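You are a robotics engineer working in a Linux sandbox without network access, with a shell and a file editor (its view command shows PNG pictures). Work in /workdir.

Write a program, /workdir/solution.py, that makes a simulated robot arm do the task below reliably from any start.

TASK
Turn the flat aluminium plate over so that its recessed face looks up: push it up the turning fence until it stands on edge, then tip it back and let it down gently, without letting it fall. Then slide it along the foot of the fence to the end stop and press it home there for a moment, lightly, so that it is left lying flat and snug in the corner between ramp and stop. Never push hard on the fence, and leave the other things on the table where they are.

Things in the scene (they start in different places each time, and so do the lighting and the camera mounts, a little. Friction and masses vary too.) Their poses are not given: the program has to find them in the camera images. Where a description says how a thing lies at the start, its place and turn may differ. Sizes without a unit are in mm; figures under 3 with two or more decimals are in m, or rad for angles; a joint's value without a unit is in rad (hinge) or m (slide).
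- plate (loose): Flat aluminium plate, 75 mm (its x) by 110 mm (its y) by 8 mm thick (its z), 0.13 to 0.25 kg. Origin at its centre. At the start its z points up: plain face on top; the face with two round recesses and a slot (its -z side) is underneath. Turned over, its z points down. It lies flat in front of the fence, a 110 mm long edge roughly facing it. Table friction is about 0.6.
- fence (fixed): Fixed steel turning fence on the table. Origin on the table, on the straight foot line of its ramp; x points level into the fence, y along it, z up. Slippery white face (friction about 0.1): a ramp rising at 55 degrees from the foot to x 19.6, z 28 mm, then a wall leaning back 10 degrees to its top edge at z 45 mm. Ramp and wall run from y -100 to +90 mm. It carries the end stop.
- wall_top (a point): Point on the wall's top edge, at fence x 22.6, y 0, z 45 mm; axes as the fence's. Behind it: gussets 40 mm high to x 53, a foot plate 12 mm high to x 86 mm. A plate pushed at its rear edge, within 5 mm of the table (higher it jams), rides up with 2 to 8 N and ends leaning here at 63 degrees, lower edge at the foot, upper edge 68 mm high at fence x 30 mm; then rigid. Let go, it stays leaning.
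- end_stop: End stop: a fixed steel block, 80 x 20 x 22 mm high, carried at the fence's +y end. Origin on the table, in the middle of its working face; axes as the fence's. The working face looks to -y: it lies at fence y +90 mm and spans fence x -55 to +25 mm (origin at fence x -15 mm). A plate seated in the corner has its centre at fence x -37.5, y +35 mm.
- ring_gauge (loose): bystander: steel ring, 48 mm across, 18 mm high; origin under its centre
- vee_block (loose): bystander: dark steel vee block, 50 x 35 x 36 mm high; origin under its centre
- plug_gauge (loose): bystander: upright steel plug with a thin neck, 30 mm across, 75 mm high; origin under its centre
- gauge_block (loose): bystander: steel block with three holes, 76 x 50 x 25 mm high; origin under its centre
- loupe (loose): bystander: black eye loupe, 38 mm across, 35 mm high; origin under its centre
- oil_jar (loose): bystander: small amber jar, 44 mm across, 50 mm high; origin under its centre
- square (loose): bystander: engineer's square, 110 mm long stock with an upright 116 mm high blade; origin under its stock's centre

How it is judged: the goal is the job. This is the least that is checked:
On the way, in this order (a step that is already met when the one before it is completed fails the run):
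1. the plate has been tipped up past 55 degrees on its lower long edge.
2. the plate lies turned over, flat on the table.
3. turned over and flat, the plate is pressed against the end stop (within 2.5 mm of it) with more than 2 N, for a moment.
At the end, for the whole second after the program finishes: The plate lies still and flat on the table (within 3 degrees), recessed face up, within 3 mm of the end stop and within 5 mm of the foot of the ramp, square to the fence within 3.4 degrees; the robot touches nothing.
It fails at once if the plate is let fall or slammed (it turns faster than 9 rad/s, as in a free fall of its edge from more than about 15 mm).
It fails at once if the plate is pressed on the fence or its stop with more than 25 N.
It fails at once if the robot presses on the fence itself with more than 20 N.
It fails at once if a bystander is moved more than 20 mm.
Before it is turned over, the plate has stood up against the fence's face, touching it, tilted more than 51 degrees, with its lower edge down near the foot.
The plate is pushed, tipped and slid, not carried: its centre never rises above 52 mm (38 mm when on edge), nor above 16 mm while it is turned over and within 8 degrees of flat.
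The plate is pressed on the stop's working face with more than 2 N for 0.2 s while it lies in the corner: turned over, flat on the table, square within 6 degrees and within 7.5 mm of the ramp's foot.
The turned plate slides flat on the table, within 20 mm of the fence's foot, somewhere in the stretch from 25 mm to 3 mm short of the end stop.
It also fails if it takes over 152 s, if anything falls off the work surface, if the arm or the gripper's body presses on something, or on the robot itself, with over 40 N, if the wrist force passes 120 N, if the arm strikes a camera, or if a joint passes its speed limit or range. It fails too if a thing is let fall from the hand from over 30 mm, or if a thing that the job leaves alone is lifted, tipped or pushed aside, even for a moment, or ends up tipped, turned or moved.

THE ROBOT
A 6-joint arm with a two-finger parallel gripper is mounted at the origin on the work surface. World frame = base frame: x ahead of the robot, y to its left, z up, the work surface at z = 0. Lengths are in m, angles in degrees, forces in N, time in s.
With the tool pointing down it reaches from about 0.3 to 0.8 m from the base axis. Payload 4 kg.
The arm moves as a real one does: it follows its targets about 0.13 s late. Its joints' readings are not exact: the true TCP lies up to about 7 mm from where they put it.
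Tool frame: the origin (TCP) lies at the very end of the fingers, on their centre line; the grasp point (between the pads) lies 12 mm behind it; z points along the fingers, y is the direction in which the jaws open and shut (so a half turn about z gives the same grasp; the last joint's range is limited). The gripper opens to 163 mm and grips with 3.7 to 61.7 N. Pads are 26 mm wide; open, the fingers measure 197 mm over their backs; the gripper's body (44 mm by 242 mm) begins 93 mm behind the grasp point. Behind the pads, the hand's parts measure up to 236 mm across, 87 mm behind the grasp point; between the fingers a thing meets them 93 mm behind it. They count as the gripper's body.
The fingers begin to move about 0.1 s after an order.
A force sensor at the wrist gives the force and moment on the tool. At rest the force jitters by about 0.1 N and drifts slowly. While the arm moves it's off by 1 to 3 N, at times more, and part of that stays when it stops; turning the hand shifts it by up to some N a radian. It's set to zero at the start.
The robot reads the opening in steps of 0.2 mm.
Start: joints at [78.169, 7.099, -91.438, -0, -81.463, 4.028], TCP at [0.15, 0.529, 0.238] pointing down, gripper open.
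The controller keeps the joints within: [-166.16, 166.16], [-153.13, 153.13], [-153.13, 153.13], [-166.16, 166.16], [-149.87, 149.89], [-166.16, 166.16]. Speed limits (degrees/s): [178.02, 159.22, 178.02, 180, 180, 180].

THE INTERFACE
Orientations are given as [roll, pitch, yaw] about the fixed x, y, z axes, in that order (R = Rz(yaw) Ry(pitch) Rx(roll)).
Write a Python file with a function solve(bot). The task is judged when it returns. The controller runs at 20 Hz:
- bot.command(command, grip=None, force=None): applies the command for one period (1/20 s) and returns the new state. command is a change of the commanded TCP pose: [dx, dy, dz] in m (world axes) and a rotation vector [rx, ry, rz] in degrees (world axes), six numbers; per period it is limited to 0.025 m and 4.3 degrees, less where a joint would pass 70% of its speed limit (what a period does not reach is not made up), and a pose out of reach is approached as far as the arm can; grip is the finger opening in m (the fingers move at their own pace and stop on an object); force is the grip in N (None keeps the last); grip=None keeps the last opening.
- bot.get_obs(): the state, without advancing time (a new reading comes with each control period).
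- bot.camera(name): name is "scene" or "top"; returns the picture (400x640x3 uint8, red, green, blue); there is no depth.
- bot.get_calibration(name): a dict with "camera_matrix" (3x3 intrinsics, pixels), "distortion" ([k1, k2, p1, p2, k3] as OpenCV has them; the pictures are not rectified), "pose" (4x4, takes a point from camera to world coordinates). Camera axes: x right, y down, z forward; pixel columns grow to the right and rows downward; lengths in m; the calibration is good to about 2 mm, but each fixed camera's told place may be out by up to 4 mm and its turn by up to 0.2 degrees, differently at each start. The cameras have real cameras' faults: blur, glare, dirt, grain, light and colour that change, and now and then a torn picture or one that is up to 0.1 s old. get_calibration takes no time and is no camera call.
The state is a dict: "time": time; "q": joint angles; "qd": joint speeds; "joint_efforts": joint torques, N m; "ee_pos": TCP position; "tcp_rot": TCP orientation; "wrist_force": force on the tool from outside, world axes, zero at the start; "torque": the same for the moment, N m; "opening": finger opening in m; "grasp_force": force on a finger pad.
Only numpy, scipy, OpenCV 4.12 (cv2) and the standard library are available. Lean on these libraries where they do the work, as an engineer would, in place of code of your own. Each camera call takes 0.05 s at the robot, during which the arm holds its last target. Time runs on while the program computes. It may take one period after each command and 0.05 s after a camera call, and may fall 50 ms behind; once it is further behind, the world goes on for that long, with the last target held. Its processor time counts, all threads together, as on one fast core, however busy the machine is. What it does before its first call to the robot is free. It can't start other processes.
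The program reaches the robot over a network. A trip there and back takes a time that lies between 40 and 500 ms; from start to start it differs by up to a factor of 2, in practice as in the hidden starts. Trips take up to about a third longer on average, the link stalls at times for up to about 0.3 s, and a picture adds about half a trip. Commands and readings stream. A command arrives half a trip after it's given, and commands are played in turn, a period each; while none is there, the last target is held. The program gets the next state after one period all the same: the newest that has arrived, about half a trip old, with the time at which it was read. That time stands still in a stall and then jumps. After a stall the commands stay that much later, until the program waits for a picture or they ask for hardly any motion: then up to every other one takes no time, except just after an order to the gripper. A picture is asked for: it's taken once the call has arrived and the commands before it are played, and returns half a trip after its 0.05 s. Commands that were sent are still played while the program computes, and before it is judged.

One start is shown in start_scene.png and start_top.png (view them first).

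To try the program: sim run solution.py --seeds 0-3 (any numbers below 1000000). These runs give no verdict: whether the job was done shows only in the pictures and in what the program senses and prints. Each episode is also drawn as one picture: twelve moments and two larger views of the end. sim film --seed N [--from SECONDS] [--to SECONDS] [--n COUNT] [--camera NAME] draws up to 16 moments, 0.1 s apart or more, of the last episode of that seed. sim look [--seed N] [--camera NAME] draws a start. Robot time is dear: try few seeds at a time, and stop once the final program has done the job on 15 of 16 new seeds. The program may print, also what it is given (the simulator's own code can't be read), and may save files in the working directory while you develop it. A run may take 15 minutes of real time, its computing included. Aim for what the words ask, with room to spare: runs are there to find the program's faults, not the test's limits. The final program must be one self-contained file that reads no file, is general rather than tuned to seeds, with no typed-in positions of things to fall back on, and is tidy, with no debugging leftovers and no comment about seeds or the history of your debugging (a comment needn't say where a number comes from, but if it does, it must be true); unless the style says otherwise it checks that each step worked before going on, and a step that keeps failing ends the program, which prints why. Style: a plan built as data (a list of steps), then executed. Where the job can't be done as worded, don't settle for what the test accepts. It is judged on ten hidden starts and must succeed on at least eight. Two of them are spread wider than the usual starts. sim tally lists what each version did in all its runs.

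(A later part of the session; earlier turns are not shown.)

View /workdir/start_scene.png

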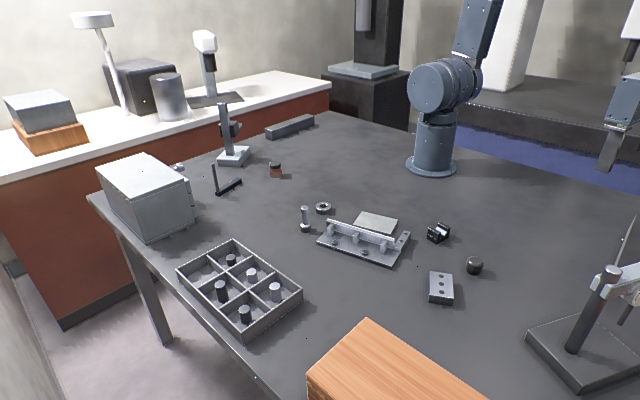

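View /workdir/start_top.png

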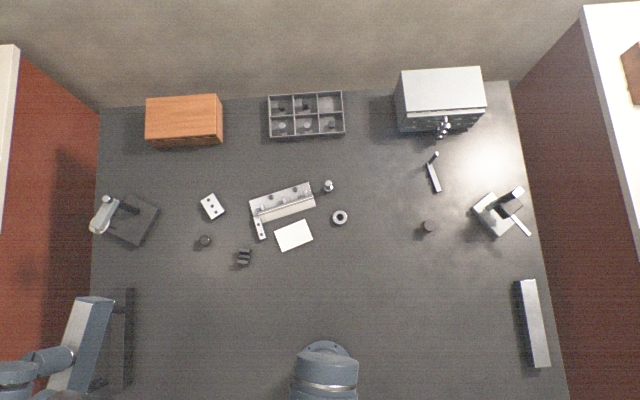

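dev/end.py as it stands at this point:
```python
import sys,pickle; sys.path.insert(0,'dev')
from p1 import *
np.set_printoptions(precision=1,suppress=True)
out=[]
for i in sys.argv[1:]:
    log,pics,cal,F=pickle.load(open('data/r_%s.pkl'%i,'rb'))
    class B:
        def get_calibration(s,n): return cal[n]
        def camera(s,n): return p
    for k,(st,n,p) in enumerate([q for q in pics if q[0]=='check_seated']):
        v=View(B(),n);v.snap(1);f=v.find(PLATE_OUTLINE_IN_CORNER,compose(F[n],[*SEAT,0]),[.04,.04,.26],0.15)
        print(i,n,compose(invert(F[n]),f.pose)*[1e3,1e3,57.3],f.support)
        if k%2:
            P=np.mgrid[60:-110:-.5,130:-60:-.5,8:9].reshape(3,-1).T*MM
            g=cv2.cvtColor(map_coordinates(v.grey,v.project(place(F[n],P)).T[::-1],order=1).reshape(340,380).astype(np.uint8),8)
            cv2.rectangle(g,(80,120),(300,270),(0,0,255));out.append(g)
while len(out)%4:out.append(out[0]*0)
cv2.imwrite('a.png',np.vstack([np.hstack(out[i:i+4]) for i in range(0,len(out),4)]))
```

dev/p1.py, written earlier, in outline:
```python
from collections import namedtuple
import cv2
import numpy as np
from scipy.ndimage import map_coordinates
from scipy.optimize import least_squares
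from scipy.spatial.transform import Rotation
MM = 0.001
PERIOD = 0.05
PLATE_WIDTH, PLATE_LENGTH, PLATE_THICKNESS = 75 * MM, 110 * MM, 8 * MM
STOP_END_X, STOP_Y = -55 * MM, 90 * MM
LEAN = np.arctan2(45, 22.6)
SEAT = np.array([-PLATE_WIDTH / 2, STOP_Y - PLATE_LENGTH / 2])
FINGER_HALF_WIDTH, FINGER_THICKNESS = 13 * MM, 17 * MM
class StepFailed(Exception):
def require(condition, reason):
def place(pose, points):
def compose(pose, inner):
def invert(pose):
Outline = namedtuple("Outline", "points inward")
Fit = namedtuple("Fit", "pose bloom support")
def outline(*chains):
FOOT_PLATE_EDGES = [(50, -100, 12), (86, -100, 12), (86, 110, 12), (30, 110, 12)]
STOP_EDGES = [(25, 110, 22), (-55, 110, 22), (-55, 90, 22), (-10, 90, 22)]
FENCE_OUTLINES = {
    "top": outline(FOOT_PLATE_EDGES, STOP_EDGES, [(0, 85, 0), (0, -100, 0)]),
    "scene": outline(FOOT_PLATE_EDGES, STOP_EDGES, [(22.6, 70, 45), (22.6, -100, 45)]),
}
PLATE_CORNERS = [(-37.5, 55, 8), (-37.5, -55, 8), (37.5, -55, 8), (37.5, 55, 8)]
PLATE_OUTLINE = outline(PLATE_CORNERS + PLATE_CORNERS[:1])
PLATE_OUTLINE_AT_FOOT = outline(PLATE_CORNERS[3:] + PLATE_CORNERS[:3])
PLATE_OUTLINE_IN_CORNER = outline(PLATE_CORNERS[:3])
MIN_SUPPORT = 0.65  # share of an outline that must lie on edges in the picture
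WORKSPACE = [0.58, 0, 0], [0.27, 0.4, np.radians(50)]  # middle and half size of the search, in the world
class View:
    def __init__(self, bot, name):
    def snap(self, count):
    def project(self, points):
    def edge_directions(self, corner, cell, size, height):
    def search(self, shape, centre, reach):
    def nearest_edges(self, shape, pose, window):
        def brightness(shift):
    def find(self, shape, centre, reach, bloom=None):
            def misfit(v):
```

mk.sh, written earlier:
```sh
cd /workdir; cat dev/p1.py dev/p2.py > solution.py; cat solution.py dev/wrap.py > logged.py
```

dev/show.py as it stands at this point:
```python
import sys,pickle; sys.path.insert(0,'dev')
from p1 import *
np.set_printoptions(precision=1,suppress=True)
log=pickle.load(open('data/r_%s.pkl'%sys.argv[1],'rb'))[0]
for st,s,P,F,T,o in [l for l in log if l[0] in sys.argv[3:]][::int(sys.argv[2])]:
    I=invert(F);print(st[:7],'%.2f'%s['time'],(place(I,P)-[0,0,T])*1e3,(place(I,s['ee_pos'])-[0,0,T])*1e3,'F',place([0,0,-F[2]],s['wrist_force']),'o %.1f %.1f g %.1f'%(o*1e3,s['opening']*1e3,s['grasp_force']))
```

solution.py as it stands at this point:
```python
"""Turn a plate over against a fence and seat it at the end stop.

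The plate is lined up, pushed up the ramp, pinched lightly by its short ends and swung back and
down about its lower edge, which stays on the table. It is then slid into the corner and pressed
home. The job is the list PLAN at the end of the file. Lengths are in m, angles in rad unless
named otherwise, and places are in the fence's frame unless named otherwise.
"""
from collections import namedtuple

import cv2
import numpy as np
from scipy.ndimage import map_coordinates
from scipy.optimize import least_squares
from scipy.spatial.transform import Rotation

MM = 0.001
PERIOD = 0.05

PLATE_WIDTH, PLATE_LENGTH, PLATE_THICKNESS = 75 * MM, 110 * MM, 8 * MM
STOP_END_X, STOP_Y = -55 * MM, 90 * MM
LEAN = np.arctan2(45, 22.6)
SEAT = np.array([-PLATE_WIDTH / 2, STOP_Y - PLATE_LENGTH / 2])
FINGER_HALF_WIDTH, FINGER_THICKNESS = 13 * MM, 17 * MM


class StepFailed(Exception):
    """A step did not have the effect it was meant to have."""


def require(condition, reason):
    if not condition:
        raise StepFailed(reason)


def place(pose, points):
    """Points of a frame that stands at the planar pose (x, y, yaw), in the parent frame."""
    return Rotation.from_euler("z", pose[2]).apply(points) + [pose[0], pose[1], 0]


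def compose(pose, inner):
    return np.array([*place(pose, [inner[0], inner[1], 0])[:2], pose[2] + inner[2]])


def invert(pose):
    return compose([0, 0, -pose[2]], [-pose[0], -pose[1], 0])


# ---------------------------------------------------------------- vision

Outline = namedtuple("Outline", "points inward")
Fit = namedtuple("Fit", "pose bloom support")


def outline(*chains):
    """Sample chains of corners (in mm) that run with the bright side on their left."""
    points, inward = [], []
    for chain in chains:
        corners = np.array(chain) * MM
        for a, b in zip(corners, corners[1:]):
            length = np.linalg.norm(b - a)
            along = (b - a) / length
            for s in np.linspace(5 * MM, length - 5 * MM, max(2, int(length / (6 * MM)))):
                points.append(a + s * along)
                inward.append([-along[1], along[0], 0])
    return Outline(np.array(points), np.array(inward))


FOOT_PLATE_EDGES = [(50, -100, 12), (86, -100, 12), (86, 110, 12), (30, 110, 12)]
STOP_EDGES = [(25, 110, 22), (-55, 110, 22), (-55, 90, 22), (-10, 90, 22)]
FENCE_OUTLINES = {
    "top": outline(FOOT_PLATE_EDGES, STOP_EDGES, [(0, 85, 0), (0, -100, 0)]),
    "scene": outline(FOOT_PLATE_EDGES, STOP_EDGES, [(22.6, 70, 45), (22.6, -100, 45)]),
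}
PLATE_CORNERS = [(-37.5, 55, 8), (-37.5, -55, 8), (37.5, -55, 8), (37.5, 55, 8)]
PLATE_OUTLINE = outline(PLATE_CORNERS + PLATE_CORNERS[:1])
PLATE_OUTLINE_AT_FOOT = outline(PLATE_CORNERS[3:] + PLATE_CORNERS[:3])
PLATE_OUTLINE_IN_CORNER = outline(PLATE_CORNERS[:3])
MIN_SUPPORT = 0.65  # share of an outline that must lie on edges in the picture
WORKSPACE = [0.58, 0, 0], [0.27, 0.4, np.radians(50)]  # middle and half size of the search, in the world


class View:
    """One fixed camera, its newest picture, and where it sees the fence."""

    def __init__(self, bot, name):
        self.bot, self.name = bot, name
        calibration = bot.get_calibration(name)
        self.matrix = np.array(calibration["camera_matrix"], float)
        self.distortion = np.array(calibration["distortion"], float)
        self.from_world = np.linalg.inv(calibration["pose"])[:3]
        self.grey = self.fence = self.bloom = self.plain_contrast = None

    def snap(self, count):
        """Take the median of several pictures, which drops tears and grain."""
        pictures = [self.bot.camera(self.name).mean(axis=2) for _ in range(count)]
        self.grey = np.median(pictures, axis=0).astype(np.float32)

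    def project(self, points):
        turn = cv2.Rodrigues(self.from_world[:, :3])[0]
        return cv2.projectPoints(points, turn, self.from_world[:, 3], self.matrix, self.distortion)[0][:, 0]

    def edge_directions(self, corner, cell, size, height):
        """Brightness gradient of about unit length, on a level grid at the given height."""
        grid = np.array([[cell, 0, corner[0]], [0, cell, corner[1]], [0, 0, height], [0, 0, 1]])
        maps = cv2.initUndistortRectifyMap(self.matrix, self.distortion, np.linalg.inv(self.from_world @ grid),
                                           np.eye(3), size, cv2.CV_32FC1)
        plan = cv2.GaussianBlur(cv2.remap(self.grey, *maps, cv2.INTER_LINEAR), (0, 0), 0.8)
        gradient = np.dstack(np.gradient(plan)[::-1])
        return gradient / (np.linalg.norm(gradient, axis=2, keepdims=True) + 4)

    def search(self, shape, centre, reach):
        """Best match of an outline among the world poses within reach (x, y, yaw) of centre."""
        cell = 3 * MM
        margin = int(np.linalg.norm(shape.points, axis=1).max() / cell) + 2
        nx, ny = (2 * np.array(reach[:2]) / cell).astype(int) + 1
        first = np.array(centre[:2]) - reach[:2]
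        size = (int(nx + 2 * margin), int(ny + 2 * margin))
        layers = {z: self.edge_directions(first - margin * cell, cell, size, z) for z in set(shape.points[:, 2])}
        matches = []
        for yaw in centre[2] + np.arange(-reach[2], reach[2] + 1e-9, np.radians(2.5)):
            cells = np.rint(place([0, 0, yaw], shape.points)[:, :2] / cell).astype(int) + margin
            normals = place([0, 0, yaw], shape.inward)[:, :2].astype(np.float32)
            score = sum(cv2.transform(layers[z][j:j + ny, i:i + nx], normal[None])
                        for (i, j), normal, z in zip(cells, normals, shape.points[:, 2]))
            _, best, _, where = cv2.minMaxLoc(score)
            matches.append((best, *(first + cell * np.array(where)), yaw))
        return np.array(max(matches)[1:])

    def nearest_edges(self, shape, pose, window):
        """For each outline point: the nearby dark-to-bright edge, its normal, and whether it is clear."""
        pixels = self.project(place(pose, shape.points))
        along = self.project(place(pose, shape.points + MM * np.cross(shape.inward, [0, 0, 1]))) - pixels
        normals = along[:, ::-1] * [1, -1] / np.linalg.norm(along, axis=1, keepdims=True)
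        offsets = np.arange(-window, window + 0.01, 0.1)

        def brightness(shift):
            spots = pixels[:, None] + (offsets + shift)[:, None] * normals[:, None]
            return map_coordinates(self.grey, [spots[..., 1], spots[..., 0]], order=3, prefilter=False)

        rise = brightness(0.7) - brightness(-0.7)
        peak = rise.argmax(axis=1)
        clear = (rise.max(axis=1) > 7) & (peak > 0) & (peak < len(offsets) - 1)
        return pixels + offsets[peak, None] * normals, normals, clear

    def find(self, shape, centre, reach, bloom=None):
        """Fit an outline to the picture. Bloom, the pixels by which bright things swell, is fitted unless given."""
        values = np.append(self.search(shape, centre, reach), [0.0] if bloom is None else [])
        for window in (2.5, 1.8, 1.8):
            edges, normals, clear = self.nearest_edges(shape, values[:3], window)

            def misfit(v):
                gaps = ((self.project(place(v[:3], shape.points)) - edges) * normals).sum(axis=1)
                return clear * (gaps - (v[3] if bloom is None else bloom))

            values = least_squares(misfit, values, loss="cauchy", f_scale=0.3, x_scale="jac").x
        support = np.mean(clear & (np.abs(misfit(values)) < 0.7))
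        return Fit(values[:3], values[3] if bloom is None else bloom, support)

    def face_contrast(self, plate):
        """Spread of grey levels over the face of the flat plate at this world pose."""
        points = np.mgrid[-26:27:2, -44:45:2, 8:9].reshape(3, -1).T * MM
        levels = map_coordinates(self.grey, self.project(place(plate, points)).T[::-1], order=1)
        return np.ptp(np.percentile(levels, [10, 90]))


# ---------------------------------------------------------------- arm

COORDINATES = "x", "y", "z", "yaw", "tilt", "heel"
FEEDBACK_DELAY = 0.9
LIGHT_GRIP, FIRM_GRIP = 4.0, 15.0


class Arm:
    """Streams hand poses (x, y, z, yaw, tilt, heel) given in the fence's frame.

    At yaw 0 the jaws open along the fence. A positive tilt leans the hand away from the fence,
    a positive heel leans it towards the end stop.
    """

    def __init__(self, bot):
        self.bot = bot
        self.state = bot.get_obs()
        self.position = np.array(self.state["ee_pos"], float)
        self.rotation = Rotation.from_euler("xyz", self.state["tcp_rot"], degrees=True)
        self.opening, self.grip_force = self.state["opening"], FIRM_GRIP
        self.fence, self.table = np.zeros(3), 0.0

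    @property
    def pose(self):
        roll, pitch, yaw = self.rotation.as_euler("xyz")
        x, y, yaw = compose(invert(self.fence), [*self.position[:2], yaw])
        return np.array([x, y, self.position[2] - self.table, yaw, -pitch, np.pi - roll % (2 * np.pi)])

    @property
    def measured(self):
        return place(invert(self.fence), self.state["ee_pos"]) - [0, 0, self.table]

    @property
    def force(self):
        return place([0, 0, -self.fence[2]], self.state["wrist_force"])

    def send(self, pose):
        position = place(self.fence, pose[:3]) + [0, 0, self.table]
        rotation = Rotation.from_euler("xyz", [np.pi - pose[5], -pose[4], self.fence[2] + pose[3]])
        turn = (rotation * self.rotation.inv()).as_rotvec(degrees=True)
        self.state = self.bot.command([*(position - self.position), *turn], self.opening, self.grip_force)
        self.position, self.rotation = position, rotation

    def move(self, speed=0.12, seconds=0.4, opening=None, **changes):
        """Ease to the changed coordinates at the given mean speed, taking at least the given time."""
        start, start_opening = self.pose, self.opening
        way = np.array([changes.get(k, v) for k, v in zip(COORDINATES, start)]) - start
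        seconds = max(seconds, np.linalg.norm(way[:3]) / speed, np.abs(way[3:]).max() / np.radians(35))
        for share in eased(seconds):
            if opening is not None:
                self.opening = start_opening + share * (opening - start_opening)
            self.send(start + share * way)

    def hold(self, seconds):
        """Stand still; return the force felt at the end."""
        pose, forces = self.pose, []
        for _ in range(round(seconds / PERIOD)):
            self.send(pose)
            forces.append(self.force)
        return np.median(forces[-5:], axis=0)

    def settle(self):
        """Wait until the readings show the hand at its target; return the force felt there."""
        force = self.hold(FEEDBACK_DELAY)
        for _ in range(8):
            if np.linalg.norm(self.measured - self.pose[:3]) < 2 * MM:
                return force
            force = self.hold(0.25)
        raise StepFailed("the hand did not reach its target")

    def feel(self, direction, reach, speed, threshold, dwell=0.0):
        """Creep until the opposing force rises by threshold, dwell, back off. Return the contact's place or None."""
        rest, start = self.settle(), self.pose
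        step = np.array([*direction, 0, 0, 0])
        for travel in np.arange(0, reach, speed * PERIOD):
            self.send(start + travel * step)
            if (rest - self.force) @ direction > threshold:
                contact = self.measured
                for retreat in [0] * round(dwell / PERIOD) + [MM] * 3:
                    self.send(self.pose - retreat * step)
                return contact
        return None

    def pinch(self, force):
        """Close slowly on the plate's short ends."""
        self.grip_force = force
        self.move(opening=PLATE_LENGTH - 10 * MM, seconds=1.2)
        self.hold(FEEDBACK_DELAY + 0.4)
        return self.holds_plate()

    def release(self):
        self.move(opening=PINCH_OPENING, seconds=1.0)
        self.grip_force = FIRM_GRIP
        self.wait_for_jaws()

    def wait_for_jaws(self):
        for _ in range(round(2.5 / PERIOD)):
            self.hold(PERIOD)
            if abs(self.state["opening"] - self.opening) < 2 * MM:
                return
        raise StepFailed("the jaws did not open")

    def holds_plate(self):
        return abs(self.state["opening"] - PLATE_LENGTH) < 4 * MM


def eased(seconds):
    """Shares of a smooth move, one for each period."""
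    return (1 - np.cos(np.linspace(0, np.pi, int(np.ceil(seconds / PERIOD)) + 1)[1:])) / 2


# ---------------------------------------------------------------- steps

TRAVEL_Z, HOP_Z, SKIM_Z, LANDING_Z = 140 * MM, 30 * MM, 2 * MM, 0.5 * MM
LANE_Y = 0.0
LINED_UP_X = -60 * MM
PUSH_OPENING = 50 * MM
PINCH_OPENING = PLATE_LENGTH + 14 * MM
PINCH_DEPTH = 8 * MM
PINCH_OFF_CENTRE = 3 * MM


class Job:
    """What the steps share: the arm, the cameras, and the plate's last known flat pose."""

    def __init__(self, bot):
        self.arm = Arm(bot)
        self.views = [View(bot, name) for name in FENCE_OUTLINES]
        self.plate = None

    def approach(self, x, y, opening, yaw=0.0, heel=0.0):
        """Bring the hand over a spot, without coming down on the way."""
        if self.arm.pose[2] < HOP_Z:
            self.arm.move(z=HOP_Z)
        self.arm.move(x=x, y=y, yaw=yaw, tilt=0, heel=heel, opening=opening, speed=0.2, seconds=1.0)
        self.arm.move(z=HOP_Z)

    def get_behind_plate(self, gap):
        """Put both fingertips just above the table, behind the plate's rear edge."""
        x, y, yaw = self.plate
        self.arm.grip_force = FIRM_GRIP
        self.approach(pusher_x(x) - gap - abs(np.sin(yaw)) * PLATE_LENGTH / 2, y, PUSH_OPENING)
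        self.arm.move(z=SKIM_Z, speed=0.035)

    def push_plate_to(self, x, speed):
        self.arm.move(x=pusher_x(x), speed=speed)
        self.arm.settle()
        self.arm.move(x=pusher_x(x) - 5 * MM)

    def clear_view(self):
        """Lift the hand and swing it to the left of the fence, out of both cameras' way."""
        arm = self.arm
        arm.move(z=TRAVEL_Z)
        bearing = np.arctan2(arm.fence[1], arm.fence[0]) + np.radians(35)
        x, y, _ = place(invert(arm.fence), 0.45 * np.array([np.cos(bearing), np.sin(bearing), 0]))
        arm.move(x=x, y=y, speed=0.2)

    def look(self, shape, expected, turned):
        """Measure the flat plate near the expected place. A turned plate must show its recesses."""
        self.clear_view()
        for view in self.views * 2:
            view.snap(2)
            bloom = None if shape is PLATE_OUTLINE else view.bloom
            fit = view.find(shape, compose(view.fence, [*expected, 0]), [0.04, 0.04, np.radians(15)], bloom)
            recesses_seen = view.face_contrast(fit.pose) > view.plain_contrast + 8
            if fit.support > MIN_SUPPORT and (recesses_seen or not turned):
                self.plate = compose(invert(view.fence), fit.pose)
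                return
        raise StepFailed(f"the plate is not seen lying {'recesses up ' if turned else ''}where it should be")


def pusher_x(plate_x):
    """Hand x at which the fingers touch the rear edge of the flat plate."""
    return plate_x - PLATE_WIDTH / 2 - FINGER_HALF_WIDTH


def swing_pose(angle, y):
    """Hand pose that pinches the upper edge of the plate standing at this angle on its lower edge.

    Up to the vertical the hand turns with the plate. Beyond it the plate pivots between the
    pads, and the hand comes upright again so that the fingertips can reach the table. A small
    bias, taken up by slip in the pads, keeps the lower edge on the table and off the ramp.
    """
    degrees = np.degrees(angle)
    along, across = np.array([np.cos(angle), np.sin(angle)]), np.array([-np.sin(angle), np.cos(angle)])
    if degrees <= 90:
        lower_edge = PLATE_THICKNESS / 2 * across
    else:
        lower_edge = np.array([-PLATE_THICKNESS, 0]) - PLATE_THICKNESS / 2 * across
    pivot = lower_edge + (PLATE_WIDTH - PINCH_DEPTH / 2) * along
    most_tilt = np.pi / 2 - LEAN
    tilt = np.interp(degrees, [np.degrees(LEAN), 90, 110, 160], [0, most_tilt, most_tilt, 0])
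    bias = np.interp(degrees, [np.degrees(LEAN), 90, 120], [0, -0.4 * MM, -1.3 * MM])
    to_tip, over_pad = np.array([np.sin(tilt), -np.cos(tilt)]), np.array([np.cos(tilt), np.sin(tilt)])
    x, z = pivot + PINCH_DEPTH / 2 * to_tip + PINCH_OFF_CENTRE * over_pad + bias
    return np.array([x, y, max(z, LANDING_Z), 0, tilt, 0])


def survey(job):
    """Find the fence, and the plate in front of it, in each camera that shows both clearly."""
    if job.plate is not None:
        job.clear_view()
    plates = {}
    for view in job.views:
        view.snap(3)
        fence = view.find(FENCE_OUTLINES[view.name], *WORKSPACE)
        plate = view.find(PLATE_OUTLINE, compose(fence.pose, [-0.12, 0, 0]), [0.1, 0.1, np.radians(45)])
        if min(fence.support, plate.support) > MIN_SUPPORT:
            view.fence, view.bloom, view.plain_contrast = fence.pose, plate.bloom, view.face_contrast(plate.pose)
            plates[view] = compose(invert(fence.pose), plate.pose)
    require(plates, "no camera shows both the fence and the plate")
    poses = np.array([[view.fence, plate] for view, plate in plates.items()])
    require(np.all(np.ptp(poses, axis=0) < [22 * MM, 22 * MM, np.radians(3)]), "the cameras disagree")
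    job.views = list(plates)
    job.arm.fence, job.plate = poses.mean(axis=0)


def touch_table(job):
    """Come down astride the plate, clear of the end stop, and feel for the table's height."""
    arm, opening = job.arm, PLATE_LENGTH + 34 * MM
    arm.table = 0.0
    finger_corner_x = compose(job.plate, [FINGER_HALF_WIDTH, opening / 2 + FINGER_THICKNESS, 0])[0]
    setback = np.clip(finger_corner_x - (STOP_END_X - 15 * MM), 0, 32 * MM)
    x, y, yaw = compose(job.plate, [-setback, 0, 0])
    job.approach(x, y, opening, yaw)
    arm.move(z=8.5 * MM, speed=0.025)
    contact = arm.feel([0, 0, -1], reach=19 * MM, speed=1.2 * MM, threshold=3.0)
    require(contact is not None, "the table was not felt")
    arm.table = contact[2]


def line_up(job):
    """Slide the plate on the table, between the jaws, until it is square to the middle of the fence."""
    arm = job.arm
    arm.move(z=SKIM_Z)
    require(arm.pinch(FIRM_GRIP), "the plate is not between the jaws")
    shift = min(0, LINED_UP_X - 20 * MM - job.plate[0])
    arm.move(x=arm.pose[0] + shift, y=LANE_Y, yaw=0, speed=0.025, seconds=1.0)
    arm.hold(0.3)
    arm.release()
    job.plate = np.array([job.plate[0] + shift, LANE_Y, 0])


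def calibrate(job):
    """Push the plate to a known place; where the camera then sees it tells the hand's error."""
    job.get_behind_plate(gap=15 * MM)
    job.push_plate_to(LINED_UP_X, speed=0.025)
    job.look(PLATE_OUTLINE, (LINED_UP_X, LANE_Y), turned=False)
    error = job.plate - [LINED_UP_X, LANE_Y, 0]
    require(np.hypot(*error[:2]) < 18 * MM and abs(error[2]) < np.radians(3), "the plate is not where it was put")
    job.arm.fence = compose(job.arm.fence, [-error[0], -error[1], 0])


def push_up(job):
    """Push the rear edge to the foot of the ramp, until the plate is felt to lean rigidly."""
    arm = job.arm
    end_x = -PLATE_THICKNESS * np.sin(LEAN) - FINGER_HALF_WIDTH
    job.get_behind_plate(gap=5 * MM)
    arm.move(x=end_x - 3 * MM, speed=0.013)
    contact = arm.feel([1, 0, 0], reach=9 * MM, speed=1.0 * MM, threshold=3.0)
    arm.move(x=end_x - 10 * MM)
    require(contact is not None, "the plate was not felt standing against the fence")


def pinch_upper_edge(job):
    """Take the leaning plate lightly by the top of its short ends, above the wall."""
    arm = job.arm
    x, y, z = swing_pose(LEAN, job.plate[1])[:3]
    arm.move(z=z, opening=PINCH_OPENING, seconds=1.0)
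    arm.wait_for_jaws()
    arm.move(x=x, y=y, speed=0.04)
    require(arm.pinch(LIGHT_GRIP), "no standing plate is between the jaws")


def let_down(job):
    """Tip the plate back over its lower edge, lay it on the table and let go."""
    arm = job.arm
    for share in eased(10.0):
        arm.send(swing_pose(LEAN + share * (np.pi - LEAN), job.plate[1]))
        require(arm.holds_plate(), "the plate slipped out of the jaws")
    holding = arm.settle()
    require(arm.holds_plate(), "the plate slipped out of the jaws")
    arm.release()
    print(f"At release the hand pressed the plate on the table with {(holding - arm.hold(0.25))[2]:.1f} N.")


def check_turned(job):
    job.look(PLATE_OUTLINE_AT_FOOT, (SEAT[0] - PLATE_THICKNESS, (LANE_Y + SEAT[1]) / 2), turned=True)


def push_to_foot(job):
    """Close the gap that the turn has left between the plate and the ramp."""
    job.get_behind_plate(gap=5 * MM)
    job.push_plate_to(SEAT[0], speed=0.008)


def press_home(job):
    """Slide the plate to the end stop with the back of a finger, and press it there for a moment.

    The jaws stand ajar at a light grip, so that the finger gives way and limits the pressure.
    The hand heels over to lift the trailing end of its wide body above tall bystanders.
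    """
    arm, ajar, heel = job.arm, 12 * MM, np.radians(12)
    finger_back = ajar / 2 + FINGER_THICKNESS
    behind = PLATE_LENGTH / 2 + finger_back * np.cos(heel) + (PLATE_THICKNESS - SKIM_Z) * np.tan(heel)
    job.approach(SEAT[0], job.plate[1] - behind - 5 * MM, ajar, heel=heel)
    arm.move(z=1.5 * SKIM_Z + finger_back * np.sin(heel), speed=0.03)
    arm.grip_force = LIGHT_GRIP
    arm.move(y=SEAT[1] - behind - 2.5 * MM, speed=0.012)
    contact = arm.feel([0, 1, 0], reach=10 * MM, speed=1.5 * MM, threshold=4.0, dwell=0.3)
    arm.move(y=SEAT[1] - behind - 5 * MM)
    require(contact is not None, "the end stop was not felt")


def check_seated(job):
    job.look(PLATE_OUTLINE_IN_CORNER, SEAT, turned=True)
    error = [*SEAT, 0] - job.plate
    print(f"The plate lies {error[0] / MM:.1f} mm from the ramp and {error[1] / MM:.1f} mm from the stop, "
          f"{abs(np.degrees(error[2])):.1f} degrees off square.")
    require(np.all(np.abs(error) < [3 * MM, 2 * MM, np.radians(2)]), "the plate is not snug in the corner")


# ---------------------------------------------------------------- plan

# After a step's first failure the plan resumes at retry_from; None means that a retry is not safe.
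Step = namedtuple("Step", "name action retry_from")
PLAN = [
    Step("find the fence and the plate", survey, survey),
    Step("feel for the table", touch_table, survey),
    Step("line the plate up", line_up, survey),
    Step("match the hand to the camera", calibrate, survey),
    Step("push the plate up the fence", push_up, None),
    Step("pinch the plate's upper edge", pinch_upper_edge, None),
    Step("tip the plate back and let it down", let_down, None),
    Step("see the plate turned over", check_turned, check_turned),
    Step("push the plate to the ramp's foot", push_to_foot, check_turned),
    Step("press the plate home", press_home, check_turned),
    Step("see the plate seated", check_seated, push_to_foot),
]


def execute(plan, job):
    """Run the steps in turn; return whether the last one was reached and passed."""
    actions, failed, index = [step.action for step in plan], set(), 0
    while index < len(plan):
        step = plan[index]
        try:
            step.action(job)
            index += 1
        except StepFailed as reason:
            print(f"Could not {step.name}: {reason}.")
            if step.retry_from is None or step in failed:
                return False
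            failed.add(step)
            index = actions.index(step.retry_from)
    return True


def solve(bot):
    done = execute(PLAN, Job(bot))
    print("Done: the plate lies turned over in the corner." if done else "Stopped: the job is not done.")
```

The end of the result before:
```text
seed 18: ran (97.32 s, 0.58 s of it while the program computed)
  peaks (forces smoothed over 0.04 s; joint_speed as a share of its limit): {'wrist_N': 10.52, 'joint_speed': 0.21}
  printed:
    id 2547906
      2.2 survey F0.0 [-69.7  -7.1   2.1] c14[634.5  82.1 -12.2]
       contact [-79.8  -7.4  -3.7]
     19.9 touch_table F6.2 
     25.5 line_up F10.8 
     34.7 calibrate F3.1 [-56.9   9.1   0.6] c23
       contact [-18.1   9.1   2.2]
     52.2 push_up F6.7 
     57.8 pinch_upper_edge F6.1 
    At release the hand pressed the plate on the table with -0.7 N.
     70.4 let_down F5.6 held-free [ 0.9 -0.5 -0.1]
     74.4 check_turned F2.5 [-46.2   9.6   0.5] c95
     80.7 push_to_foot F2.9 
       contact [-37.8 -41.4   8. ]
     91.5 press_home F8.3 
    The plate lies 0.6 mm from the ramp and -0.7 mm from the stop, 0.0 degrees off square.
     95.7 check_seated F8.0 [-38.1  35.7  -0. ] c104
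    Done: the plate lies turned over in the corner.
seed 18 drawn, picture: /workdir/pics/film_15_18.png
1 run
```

```bash
cd /workdir; sim run solution.py --seeds 100-105
```

```text
seed 100: ran (101.07 s, 1.11 s of it while the program computed)
  peaks (forces smoothed over 0.04 s; joint_speed as a share of its limit): {'wrist_N': 15.11, 'joint_speed': 0.23}
  printed:
    At release the hand pressed the plate on the table with 5.4 N.
    The plate lies 1.0 mm from the ramp and -0.3 mm from the stop, 0.3 degrees off square.
    Done: the plate lies turned over in the corner.
seed 101: ran (105.66 s, 1.33 s of it while the program computed)
  peaks (forces smoothed over 0.04 s; joint_speed as a share of its limit): {'wrist_N': 14.55, 'joint_speed': 0.26}
  printed:
    At release the hand pressed the plate on the table with 1.7 N.
    The plate lies 0.8 mm from the ramp and -0.2 mm from the stop, 0.2 degrees off square.
    Done: the plate lies turned over in the corner.
seed 102: ran (94.2 s, 1.15 s of it while the program computed)
  peaks (forces smoothed over 0.04 s; joint_speed as a share of its limit): {'wrist_N': 11.53, 'joint_speed': 0.26}
  printed:
    At release the hand pressed the plate on the table with 6.6 N.
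    The plate lies 1.9 mm from the ramp and 0.6 mm from the stop, 0.5 degrees off square.
    Done: the plate lies turned over in the corner.
seed 103: ran (102.97 s, 1.15 s of it while the program computed)
  peaks (forces smoothed over 0.04 s; joint_speed as a share of its limit): {'wrist_N': 15.75, 'joint_speed': 0.23}
  printed:
    At release the hand pressed the plate on the table with 5.4 N.
    The plate lies 0.9 mm from the ramp and -0.2 mm from the stop, 0.5 degrees off square.
    Done: the plate lies turned over in the corner.
seed 104: ran (102.32 s, 1.07 s of it while the program computed)
  peaks (forces smoothed over 0.04 s; joint_speed as a share of its limit): {'wrist_N': 14.33, 'joint_speed': 0.24}
  printed:
    At release the hand pressed the plate on the table with 6.7 N.
    The plate lies -0.3 mm from the ramp and -0.1 mm from the stop, 0.0 degrees off square.
    Done: the plate lies turned over in the corner.
seed 105: ran (118.09 s, 1.22 s of it while the program computed)
  peaks (forces smoothed over 0.04 s; joint_speed as a share of its limit): {'wrist_N': 15.52, 'joint_speed': 0.27}
  printed:
    At release the hand pressed the plate on the table with 5.4 N.
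    The plate lies 3.5 mm from the ramp and 1.9 mm from the stop, 0.7 degrees off square.
    Could not see the plate seated: the plate is not snug in the corner.
    The plate lies 2.0 mm from the ramp and 1.8 mm from the stop, 0.3 degrees off square.
    Done: the plate lies turned over in the corner.
seed 100 drawn, picture: /workdir/pics/film_21_100.png
seed 101 drawn, picture: /workdir/pics/film_21_101.png
seed 102 drawn, picture: /workdir/pics/film_21_102.png
seed 103 drawn, picture: /workdir/pics/film_21_103.png
seed 104 drawn, picture: /workdir/pics/film_21_104.png
seed 105 drawn, picture: /workdir/pics/film_21_105.png
6 run
```

View /workdir/pics/film_21_105.png

```bash
cd /workdir; f=$(sim film --seed 105 --from 45 --to 78 --n 16 | awk '{print $2}'); cp $f b.png; python3 -c "
import cv2;print(cv2.imread('b.png').shape)"
```

View /workdir/b.png

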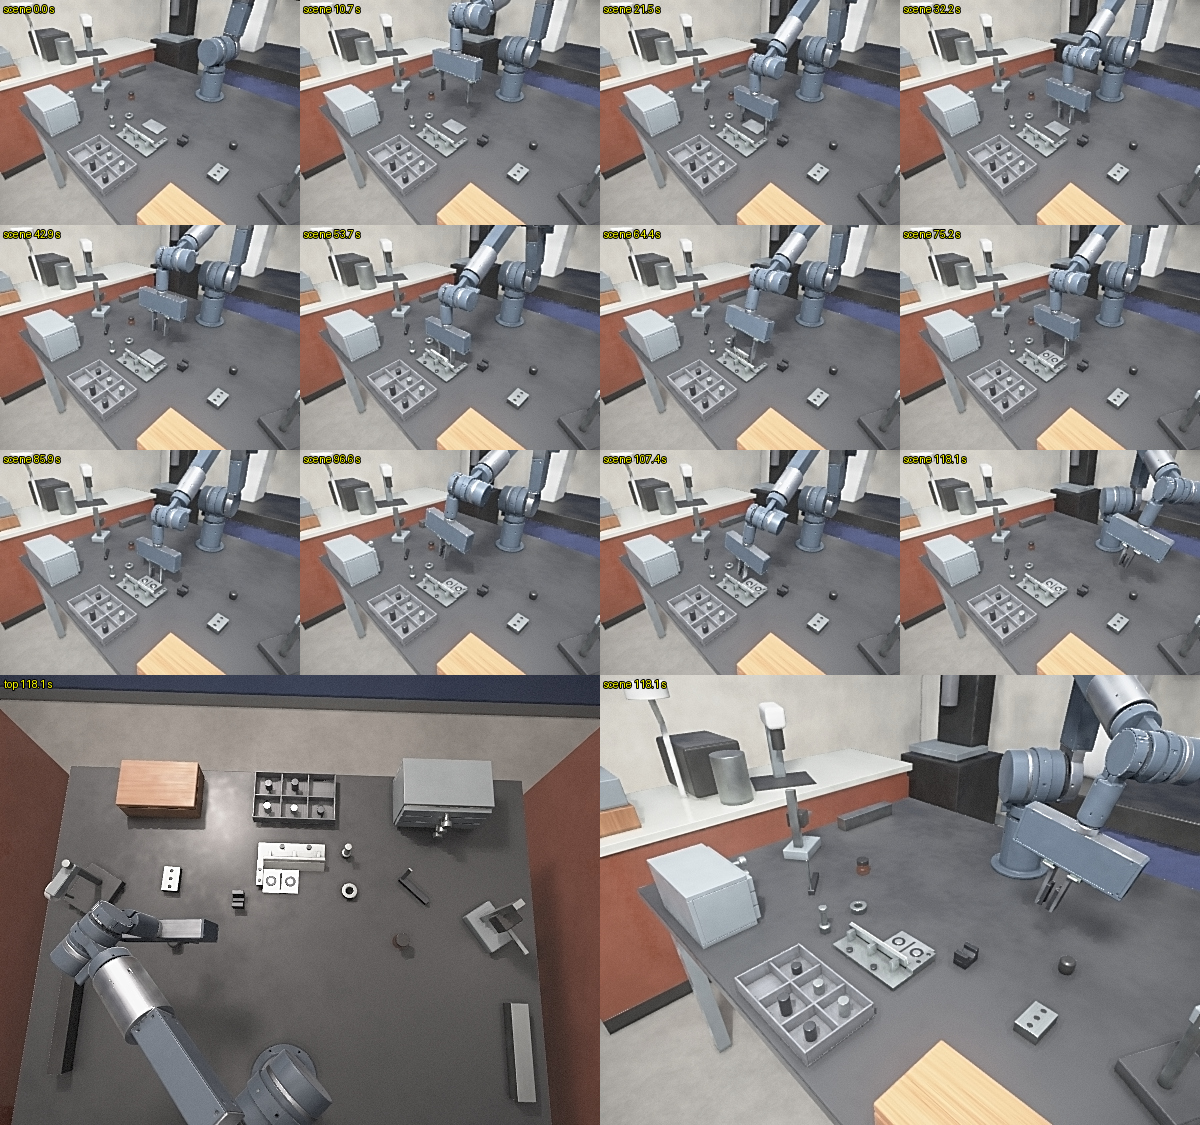

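```text
(900, 1200, 3)
```

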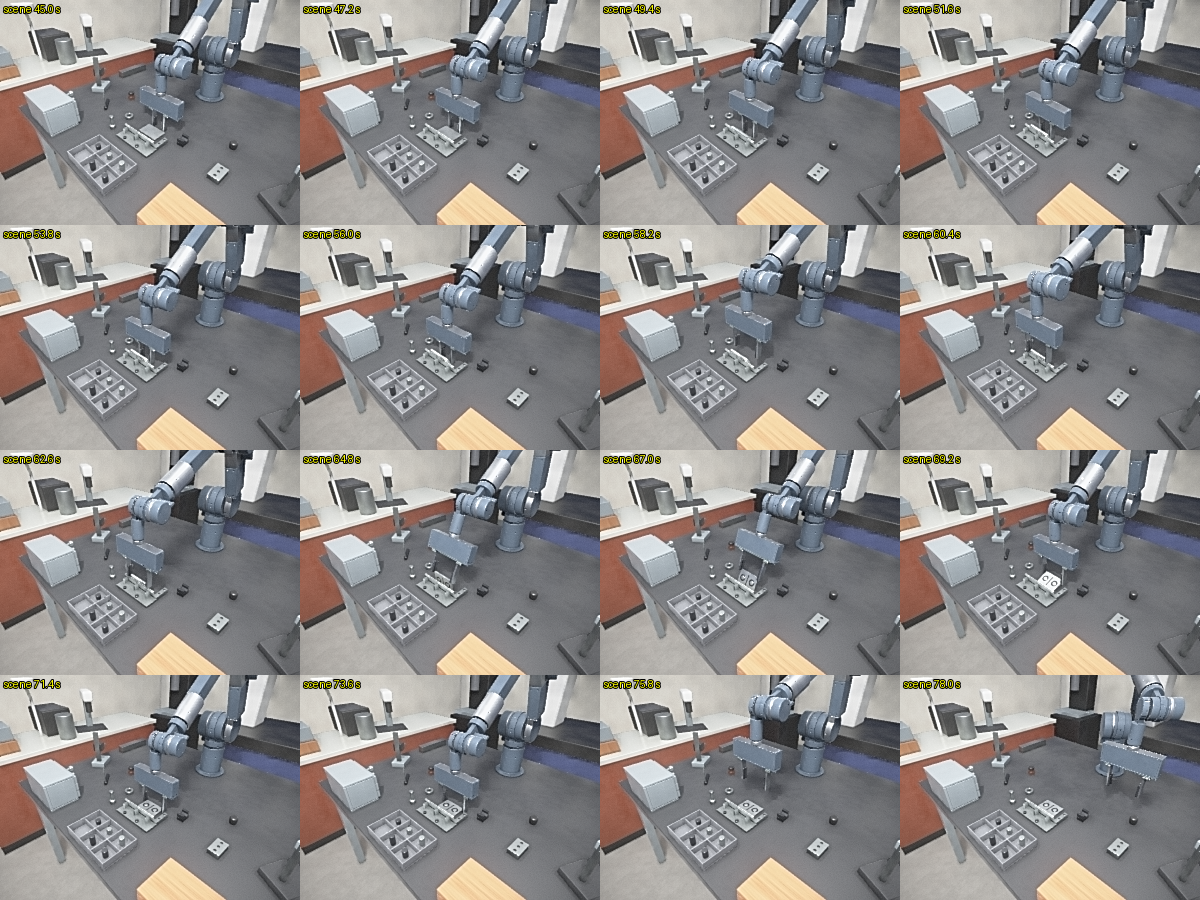

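```bash
cd /workdir; sim run logged.py --seeds 105 | tee o.txt; i=$(grep ' id ' o.txt | awk '{print $2}'); python3 dev/end.py $i; python3 dev/show.py $i 5 press_home | sed -n 16,46p
python3 - $i <<'E'
import sys,pickle; sys.path.insert(0,'dev')
from p1 import *
np.set_printoptions(precision=1,suppress=True)
log,pics,cal,F=pickle.load(open('data/r_%s.pkl'%sys.argv[1],'rb'))
class B:
    def get_calibration(s,n): return cal[n]
    def camera(s,n): return p
for st,n,p in pics:
    v=View(B(),n);v.snap(1);f=v.find(FENCE_OUTLINES[n],F[n],[.01,.01,0])
    g=v.find(PLATE_OUTLINE,compose(F[n],[-.07,0,0]),[.05,.05,.26])
    print(st,n,f.pose*[1e3,1e3,57.3],'%.2f %.2f'%f[1:],compose(invert(F[n]),g.pose)*[1e3,1e3,57.3],'%.2f %.2f'%g[1:],p.mean().round())
E
```

View /workdir/a.png

```text
seed 105: ran (118.53 s, 1.32 s of it while the program computed)
  peaks (forces smoothed over 0.04 s; joint_speed as a share of its limit): {'wrist_N': 14.9, 'joint_speed': 0.27}
  printed:
    id 2397846
       fit top 0.17 0.87
      6.2 survey F0.0 [-97.8 -20.1   1.2] c0[612.7  -0.5  -0.1]
       contact [-97.7 -20.   -3.5]
     24.3 touch_table F6.4 
     30.2 line_up F15.1 
     40.7 calibrate F3.4 [-58.7   1.4   0.8] c0
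       contact [-21.    1.4   2.2]
     55.7 push_up F8.5 
     61.4 pinch_upper_edge F7.4 
    At release the hand pressed the plate on the table with 5.6 N.
     74.1 let_down F9.2 held-free [-2.3  0.8  5.6]
     78.6 check_turned F2.5 [-47.6   2.2   1.3] c18
     85.2 push_to_foot F6.9 
       contact [-37.6 -44.5   8.1]
     94.6 press_home F8.6 
    The plate lies 3.6 mm from the ramp and 1.9 mm from the stop, 0.7 degrees off square.
    Could not see the plate seated: the plate is not snug in the corner.
    105.1 push_to_foot F3.9 
       contact [-37.8 -44.4   8. ]
    112.0 press_home F9.2 
    The plate lies 2.1 mm from the ramp and 1.8 mm from the stop, 0.3 degrees off square.
    116.8 check_seated F9.2 [-39.6  33.2  -0.3] c11
    Done: the plate lies turned over in the corner.
seed 105 drawn, picture: /workdir/pics/film_22_105.png
1 run
2397846 top [-42.7  31.5   0.7] 1.0
2397846 top [-42.7  31.5   0.6] 1.0
2397846 top [-41.2  31.6  -0.2] 1.0
2397846 top [-41.2  31.6  -0.3] 1.0
press_h 89.04 [-37.5 -69.    7.8] [-37.7 -81.4   7.9] F [ 0.3 -0.7 -0.3] o 12.0 11.9 g 0.0
press_h 89.34 [-37.5 -64.4   7.8] [-37.1 -77.3   7.9] F [ 0.1 -0.  -0.1] o 12.0 11.9 g 0.0
press_h 89.61 [-37.5 -59.7   7.8] [-37.1 -74.6   7.9] F [ 0.6 -1.4 -0.3] o 12.0 11.9 g 0.4
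press_h 89.87 [-37.5 -55.4   7.8] [-37.3 -70.4   8. ] F [ 0.3 -1.2 -0.5] o 12.0 11.9 g 0.4
press_h 90.11 [-37.5 -51.6   7.8] [-37.4 -66.1   8. ] F [ 0.4 -0.9 -0.9] o 12.0 11.9 g 0.3
press_h 90.33 [-37.5 -48.7   7.8] [-37.5 -61.9   8. ] F [ 0.6 -1.3 -0.4] o 12.0 11.9 g 0.4
press_h 90.62 [-37.5 -46.9   7.8] [-37.8 -56.7   7.9] F [ 0.7 -2.3  0.8] o 12.0 11.9 g 1.0
press_h 90.84 [-37.5 -46.3   7.8] [-37.9 -53.1   7.9] F [ 0.2 -2.8  1.4] o 12.0 11.9 g 1.3
press_h 91.11 [-37.5 -46.3   7.8] [-38.1 -49.6   7.9] F [ 0.6 -3.3  2.4] o 12.0 11.9 g 1.6
press_h 91.37 [-37.5 -46.3   7.8] [-38.2 -47.4   7.8] F [ 0.6 -3.2  2.6] o 12.0 11.9 g 1.8
press_h 91.62 [-37.5 -46.3   7.8] [-37.8 -45.9   8.1] F [ 0.5 -0.9 -0.3] o 12.0 11.9 g 0.3
press_h 91.85 [-37.5 -46.2   7.8] [-37.5 -45.8   8.2] F [ 0.4 -0.6  0.1] o 12.0 11.9 g 0.2
press_h 92.08 [-37.5 -45.8   7.8] [-37.5 -45.8   8.1] F [ 0.4 -1.2  0.7] o 12.0 11.9 g 0.4
press_h 92.33 [-37.5 -45.4   7.8] [-37.5 -45.8   8.1] F [ 0.5 -1.   0.7] o 12.0 11.9 g 0.4
press_h 92.61 [-37.5 -45.1   7.8] [-37.5 -45.9   8. ] F [ 0.5 -1.1  0.8] o 12.0 11.9 g 0.5
press_h 92.86 [-37.5 -44.7   7.8] [-37.5 -45.7   8. ] F [ 0.8 -2.   1.1] o 12.0 11.9 g 1.0
press_h 93.07 [-37.5 -44.3   7.8] [-37.6 -45.2   8. ] F [ 0.3 -2.2  0.9] o 12.0 11.9 g 1.0
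press_h 93.32 [-37.5 -43.9   7.8] [-37.6 -44.8   8. ] F [ 0.5 -1.9  1. ] o 12.0 11.9 g 1.0
press_h 93.60 [-37.5 -43.6   7.8] [-37.6 -44.6   8.1] F [ 0.2 -3.9  0.8] o 12.0 11.9 g 1.9
press_h 93.83 [-37.5 -43.2   7.8] [-37.6 -44.5   8.1] F [-0.1 -6.1  0.4] o 12.0 11.9 g 2.8
press_h 94.11 [-37.5 -43.2   7.8] [-37.9 -44.4   8.1] F [-1.1 -7.7 -0.3] o 12.0 11.9 g 3.5
press_h 94.37 [-37.5 -46.3   7.8] [-38.  -44.2   8.1] F [-1.  -8.4  0.9] o 12.0 11.8 g 4.0
press_h 94.58 [-37.5 -48.4   7.8] [-38.  -44.1   8.1] F [-1.1 -8.4  0.7] o 12.0 11.6 g 4.0
press_h 105.35 [-93.   33.1  10.6] [-88.4  33.1   2.2] F [-3.9 -0.9 -0.5] o 50.0 50.0 g 2.0
press_h 105.61 [-93.   33.1  30. ] [-88.1  33.2   2.3] F [-4.  -1.5 -0.6] o 49.8 50.0 g 2.2
press_h 105.86 [-84.9  20.8  30. ] [-91.1  32.7   3.1] F [ 0.4  0.1 -0.8] o 42.2 50.0 g 0.0
press_h 106.12 [-65.2  -8.8  30. ] [-94.8  32.2  19.4] F [ 0.7 -1.4 -1.3] o 28.0 50.0 g 0.0
press_h 106.33 [-45.6 -38.4  30. ] [-91.1  32.1  32. ] F [ 0.5  0.3 -0.2] o 15.6 49.4 g 0.0
press_h 106.58 [-37.5 -50.7  30. ] [-80.1  15.4  30.7] F [ 1.9 -0.1  1. ] o 12.0 41.6 g 0.0
press_h 106.87 [-37.5 -50.7  30. ] [-57.4 -19.1  29.8] F [-0.7 -1.   0.8] o 12.0 26.2 g 0.0
press_h 107.12 [-37.5 -50.7  29. ] [-41.3 -43.7  29.4] F [0.5 0.7 0.3] o 12.0 14.7 g 0.0
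survey top [619.2   6.1  -0.3] 0.17 0.87 [-98.5 -20.7   1.5] 0.63 1.00 150.0
survey top [619.2   6.   -0.3] 0.19 0.86 [-98.4 -20.7   1.4] 0.64 1.00 152.0
survey top [619.1   6.1  -0.3] 0.15 0.87 [-98.4 -20.7   1.4] 0.62 1.00 147.0
survey scene [606.2  -7.    0.1] 0.43 1.00 [-97.1 -19.4   0.9] 0.18 1.00 147.0
survey scene [606.2  -7.    0.2] 0.42 1.00 [-97.2 -19.4   1. ] 0.18 1.00 149.0
survey scene [606.1  -7.    0.1] 0.44 1.00 [-97.2 -19.4   0.9] 0.17 1.00 148.0
calibrate top [619.    5.8  -0.3] 0.20 0.88 [-58.7   1.4   0.7] 0.69 1.00 144.0
calibrate top [619.    5.9  -0.3] 0.18 0.88 [-58.7   1.4   0.7] 0.69 1.00 144.0
check_turned top [620.1   7.1  -0.5] -0.13 0.83 [-47.5   2.2   0.9] 0.65 1.00 144.0
check_turned top [620.1   7.   -0.5] -0.09 0.79 [-47.5   2.2   0.9] 0.68 1.00 149.0
check_seated top [619.2   6.3  -0.3] 0.07 0.71 [-40.8  33.2   0.4] 0.69 0.87 138.0
check_seated top [619.2   6.3  -0.2] 0.07 0.72 [-40.8  33.2   0.4] 0.70 0.87 138.0
check_seated top [619.3   6.4  -0.3] 0.05 0.73 [-39.4  33.2  -0.2] 0.66 0.87 138.0
check_seated top [619.2   6.3  -0.2] 0.07 0.72 [-39.4  33.3  -0.2] 0.67 0.87 138.0
```

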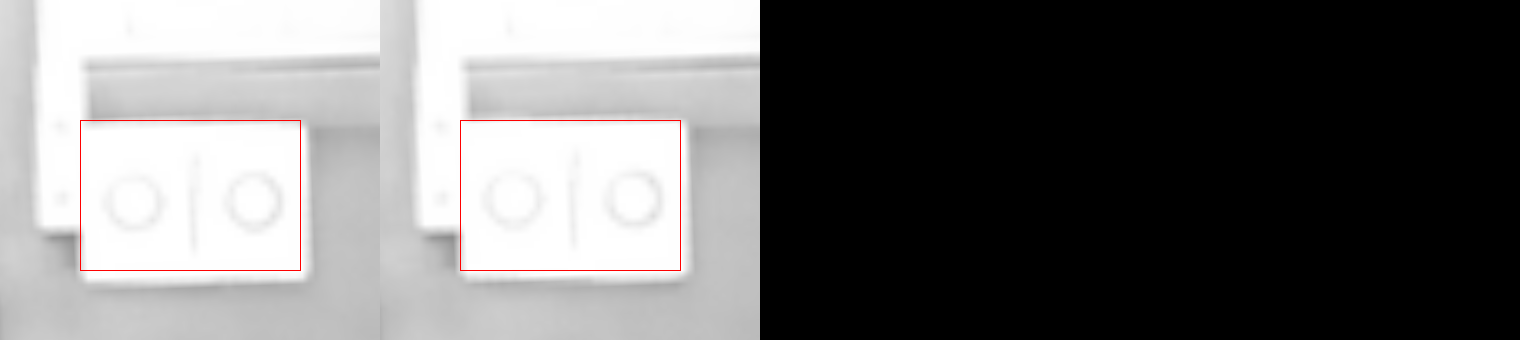

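```bash
cd /workdir; python3 - <<'E'
s=open('dev/p2.py').read()
def r(a,b):
    global s
    assert s.count(a)==1,a
    s=s.replace(a,b)
r('''until the plate is felt to lean rigidly."""''','''until the plate is felt to lean rigidly.

    That contact locates the foot better than the cameras do, so the hand's frame is moved onto it.
    """''')
r('''standing against the fence")
''','''standing against the fence")
    arm.fence = compose(arm.fence, [contact[0] - CONTACT_GIVE - end_x, 0, 0])
''')
r('PINCH_OFF_CENTRE = 3 * MM\n','PINCH_OFF_CENTRE = 3 * MM\nCONTACT_GIVE = 0.8 * MM\n')
r('''above tall bystanders.
''','''above tall bystanders,
    and it rises a little on the way so as not to wedge the plate against the table.
''')
r('arm.move(z=1.5 * SKIM_Z + finger','arm.move(z=SKIM_Z + 0.5 * MM + finger')
r('- 2.5 * MM, speed=0.012)','- 3 * MM, z=arm.pose[2] + 1 * MM, speed=0.012)')
r('[0, 1, 0], reach=10','[0, 1, 0.05], reach=11')
r('22 * MM, 22 * MM','30 * MM, 30 * MM')
open('dev/p2.py','w').write(s)
E
sh dev/mk.sh; sim run logged.py --seeds 105;  python3 dev/show.py 2397846 5 press_home | sed -n 16,46p
```

```text
seed 105: ran (119.07 s, 1.31 s of it while the program computed)
  peaks (forces smoothed over 0.04 s; joint_speed as a share of its limit): {'wrist_N': 14.9, 'joint_speed': 0.27}
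  printed:
    id 2397846
       fit top 0.17 0.87
      6.2 survey F0.0 [-97.8 -20.1   1.2] c0[612.7  -0.5  -0.1]
       contact [-97.7 -20.   -3.5]
     24.3 touch_table F6.4 
     30.2 line_up F15.1 
     40.7 calibrate F3.4 [-58.7   1.4   0.8] c0
       contact [-21.    1.4   2.2]
     55.7 push_up F8.5 
     61.3 pinch_upper_edge F7.4 
    At release the hand pressed the plate on the table with 5.4 N.
     74.0 let_down F8.2 held-free [-1.8  0.6  5.4]
     78.6 check_turned F2.6 [-47.5   2.2   1.5] c20
     85.2 push_to_foot F2.8 
       contact [-37.6 -44.3   8.9]
     95.0 press_home F9.1 
    The plate lies 3.4 mm from the ramp and 1.8 mm from the stop, 0.5 degrees off square.
    Could not see the plate seated: the plate is not snug in the corner.
    105.4 push_to_foot F5.0 
       contact [-38.1 -44.4   8.4]
    112.7 press_home F9.2 
    The plate lies 2.4 mm from the ramp and 1.8 mm from the stop, 0.1 degrees off square.
    117.4 check_seated F9.1 [-39.9  33.2  -0.1] c11
    Done: the plate lies turned over in the corner.
seed 105 drawn, picture: /workdir/pics/film_23_105.png
1 run
press_h 88.98 [-37.5 -70.1   7.6] [-37.6 -81.6   7.5] F [ 0.2 -0.4 -0.1] o 12.0 11.9 g 0.0
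press_h 89.28 [-37.5 -65.6   7.7] [-37.2 -77.8   7.5] F [ 0.8  0.  -0.1] o 12.0 11.9 g 0.0
press_h 89.55 [-37.5 -61.    7.9] [-37.2 -75.6   7.5] F [ 0.7 -1.6 -0.2] o 12.0 11.9 g 0.4
press_h 89.81 [-37.5 -56.6   8. ] [-37.5 -71.6   7.5] F [ 0.2 -1.1 -0.3] o 12.0 11.9 g 0.4
press_h 90.05 [-37.5 -52.7   8.1] [-37.6 -67.4   7.6] F [ 0.1 -0.8 -1.2] o 12.0 11.9 g 0.4
press_h 90.28 [-37.5 -49.7   8.2] [-37.7 -63.3   7.8] F [ 0.2 -1.3 -0.9] o 12.0 11.9 g 0.3
press_h 90.56 [-37.5 -47.7   8.3] [-37.8 -57.9   8. ] F [ 0.5 -1.6 -0.7] o 12.0 11.9 g 0.4
press_h 90.78 [-37.5 -46.8   8.3] [-38.1 -54.3   8. ] F [ 0.2 -1.4 -0.5] o 12.0 11.9 g 0.5
press_h 91.05 [-37.5 -46.8   8.3] [-38.3 -50.7   8. ] F [ 0.1 -1.7 -0.1] o 12.0 11.9 g 0.6
press_h 91.28 [-37.5 -46.8   8.3] [-38.4 -48.5   8. ] F [ 0.6 -1.8 -0.1] o 12.0 11.9 g 0.7
press_h 91.56 [-37.5 -46.8   8.3] [-37.6 -46.7   8.6] F [ 0.7 -1.1 -0.5] o 12.0 11.9 g 0.3
press_h 91.79 [-37.5 -46.8   8.3] [-37.5 -46.7   8.6] F [ 0.3 -0.7 -0.3] o 12.0 11.9 g 0.3
press_h 92.00 [-37.5 -46.4   8.3] [-37.5 -46.6   8.7] F [ 0.3 -0.8 -0.4] o 12.0 11.9 g 0.3
press_h 92.27 [-37.5 -46.    8.3] [-37.4 -46.6   8.7] F [ 0.3 -0.8 -0.4] o 12.0 11.9 g 0.3
press_h 92.55 [-37.5 -45.6   8.3] [-37.4 -46.6   8.7] F [ 0.1 -0.8 -0.3] o 12.0 11.9 g 0.3
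press_h 92.80 [-37.5 -45.3   8.4] [-37.3 -46.    8.8] F [ 0.4 -1.  -0.6] o 12.0 11.9 g 0.3
press_h 93.06 [-37.5 -44.9   8.4] [-37.4 -45.7   8.8] F [ 0.3 -1.1 -0.5] o 12.0 11.9 g 0.4
press_h 93.26 [-37.5 -44.5   8.4] [-37.4 -45.5   8.8] F [ 0.3 -0.9 -0.4] o 12.0 11.9 g 0.3
press_h 93.54 [-37.5 -44.1   8.4] [-37.4 -45.    8.8] F [ 0.3 -1.1 -0.8] o 12.0 11.9 g 0.3
press_h 93.78 [-37.5 -43.8   8.4] [-37.5 -44.7   8.8] F [ 0.4 -1.  -0.7] o 12.0 11.9 g 0.3
press_h 94.06 [-37.5 -43.4   8.5] [-37.5 -44.4   8.9] F [-0.5 -3.5 -1. ] o 12.0 11.9 g 1.5
press_h 94.31 [-37.5 -43.1   8.5] [-37.7 -44.3   8.9] F [-1.1 -6.4 -0.8] o 12.0 11.9 g 2.8
press_h 94.53 [-37.5 -43.1   8.5] [-37.9 -44.2   8.9] F [-1.6 -7.8 -0.7] o 12.0 11.9 g 3.5
press_h 94.71 [-37.5 -46.5   8.3] [-38.  -44.1   8.9] F [-1.7 -8.8 -0.9] o 12.0 11.9 g 4.0
press_h 94.98 [-37.5 -48.7   8.3] [-38.  -43.9   8.9] F [-1.5 -8.8 -0.7] o 12.0 11.4 g 4.0
press_h 105.62 [-93.   33.2  16. ] [-88.1  33.3   2.3] F [-0.8 -0.9 -0.8] o 50.0 50.0 g 0.5
press_h 105.91 [-92.7  32.7  30. ] [-89.4  33.1   2.3] F [ 0.5 -0.2 -0.4] o 49.1 50.0 g 0.0
press_h 106.16 [-81.6  16.   30. ] [-92.4  32.7   5.3] F [ 0.9 -0.8 -1.5] o 39.6 50.0 g 0.0
press_h 106.41 [-60.9 -15.2  30. ] [-93.3  32.6  27.4] F [ 0.3  0.4 -0.6] o 25.1 50.0 g 0.0
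press_h 106.62 [-42.8 -42.5  30. ] [-89.6  29.4  32.1] F [ 0.8 -0.6  0.6] o 14.1 48.5 g 0.0
press_h 106.91 [-37.5 -50.5  30. ] [-74.5   6.5  30.1] F [ 0.1  0.5 -0.3] o 12.0 37.8 g 0.0
```

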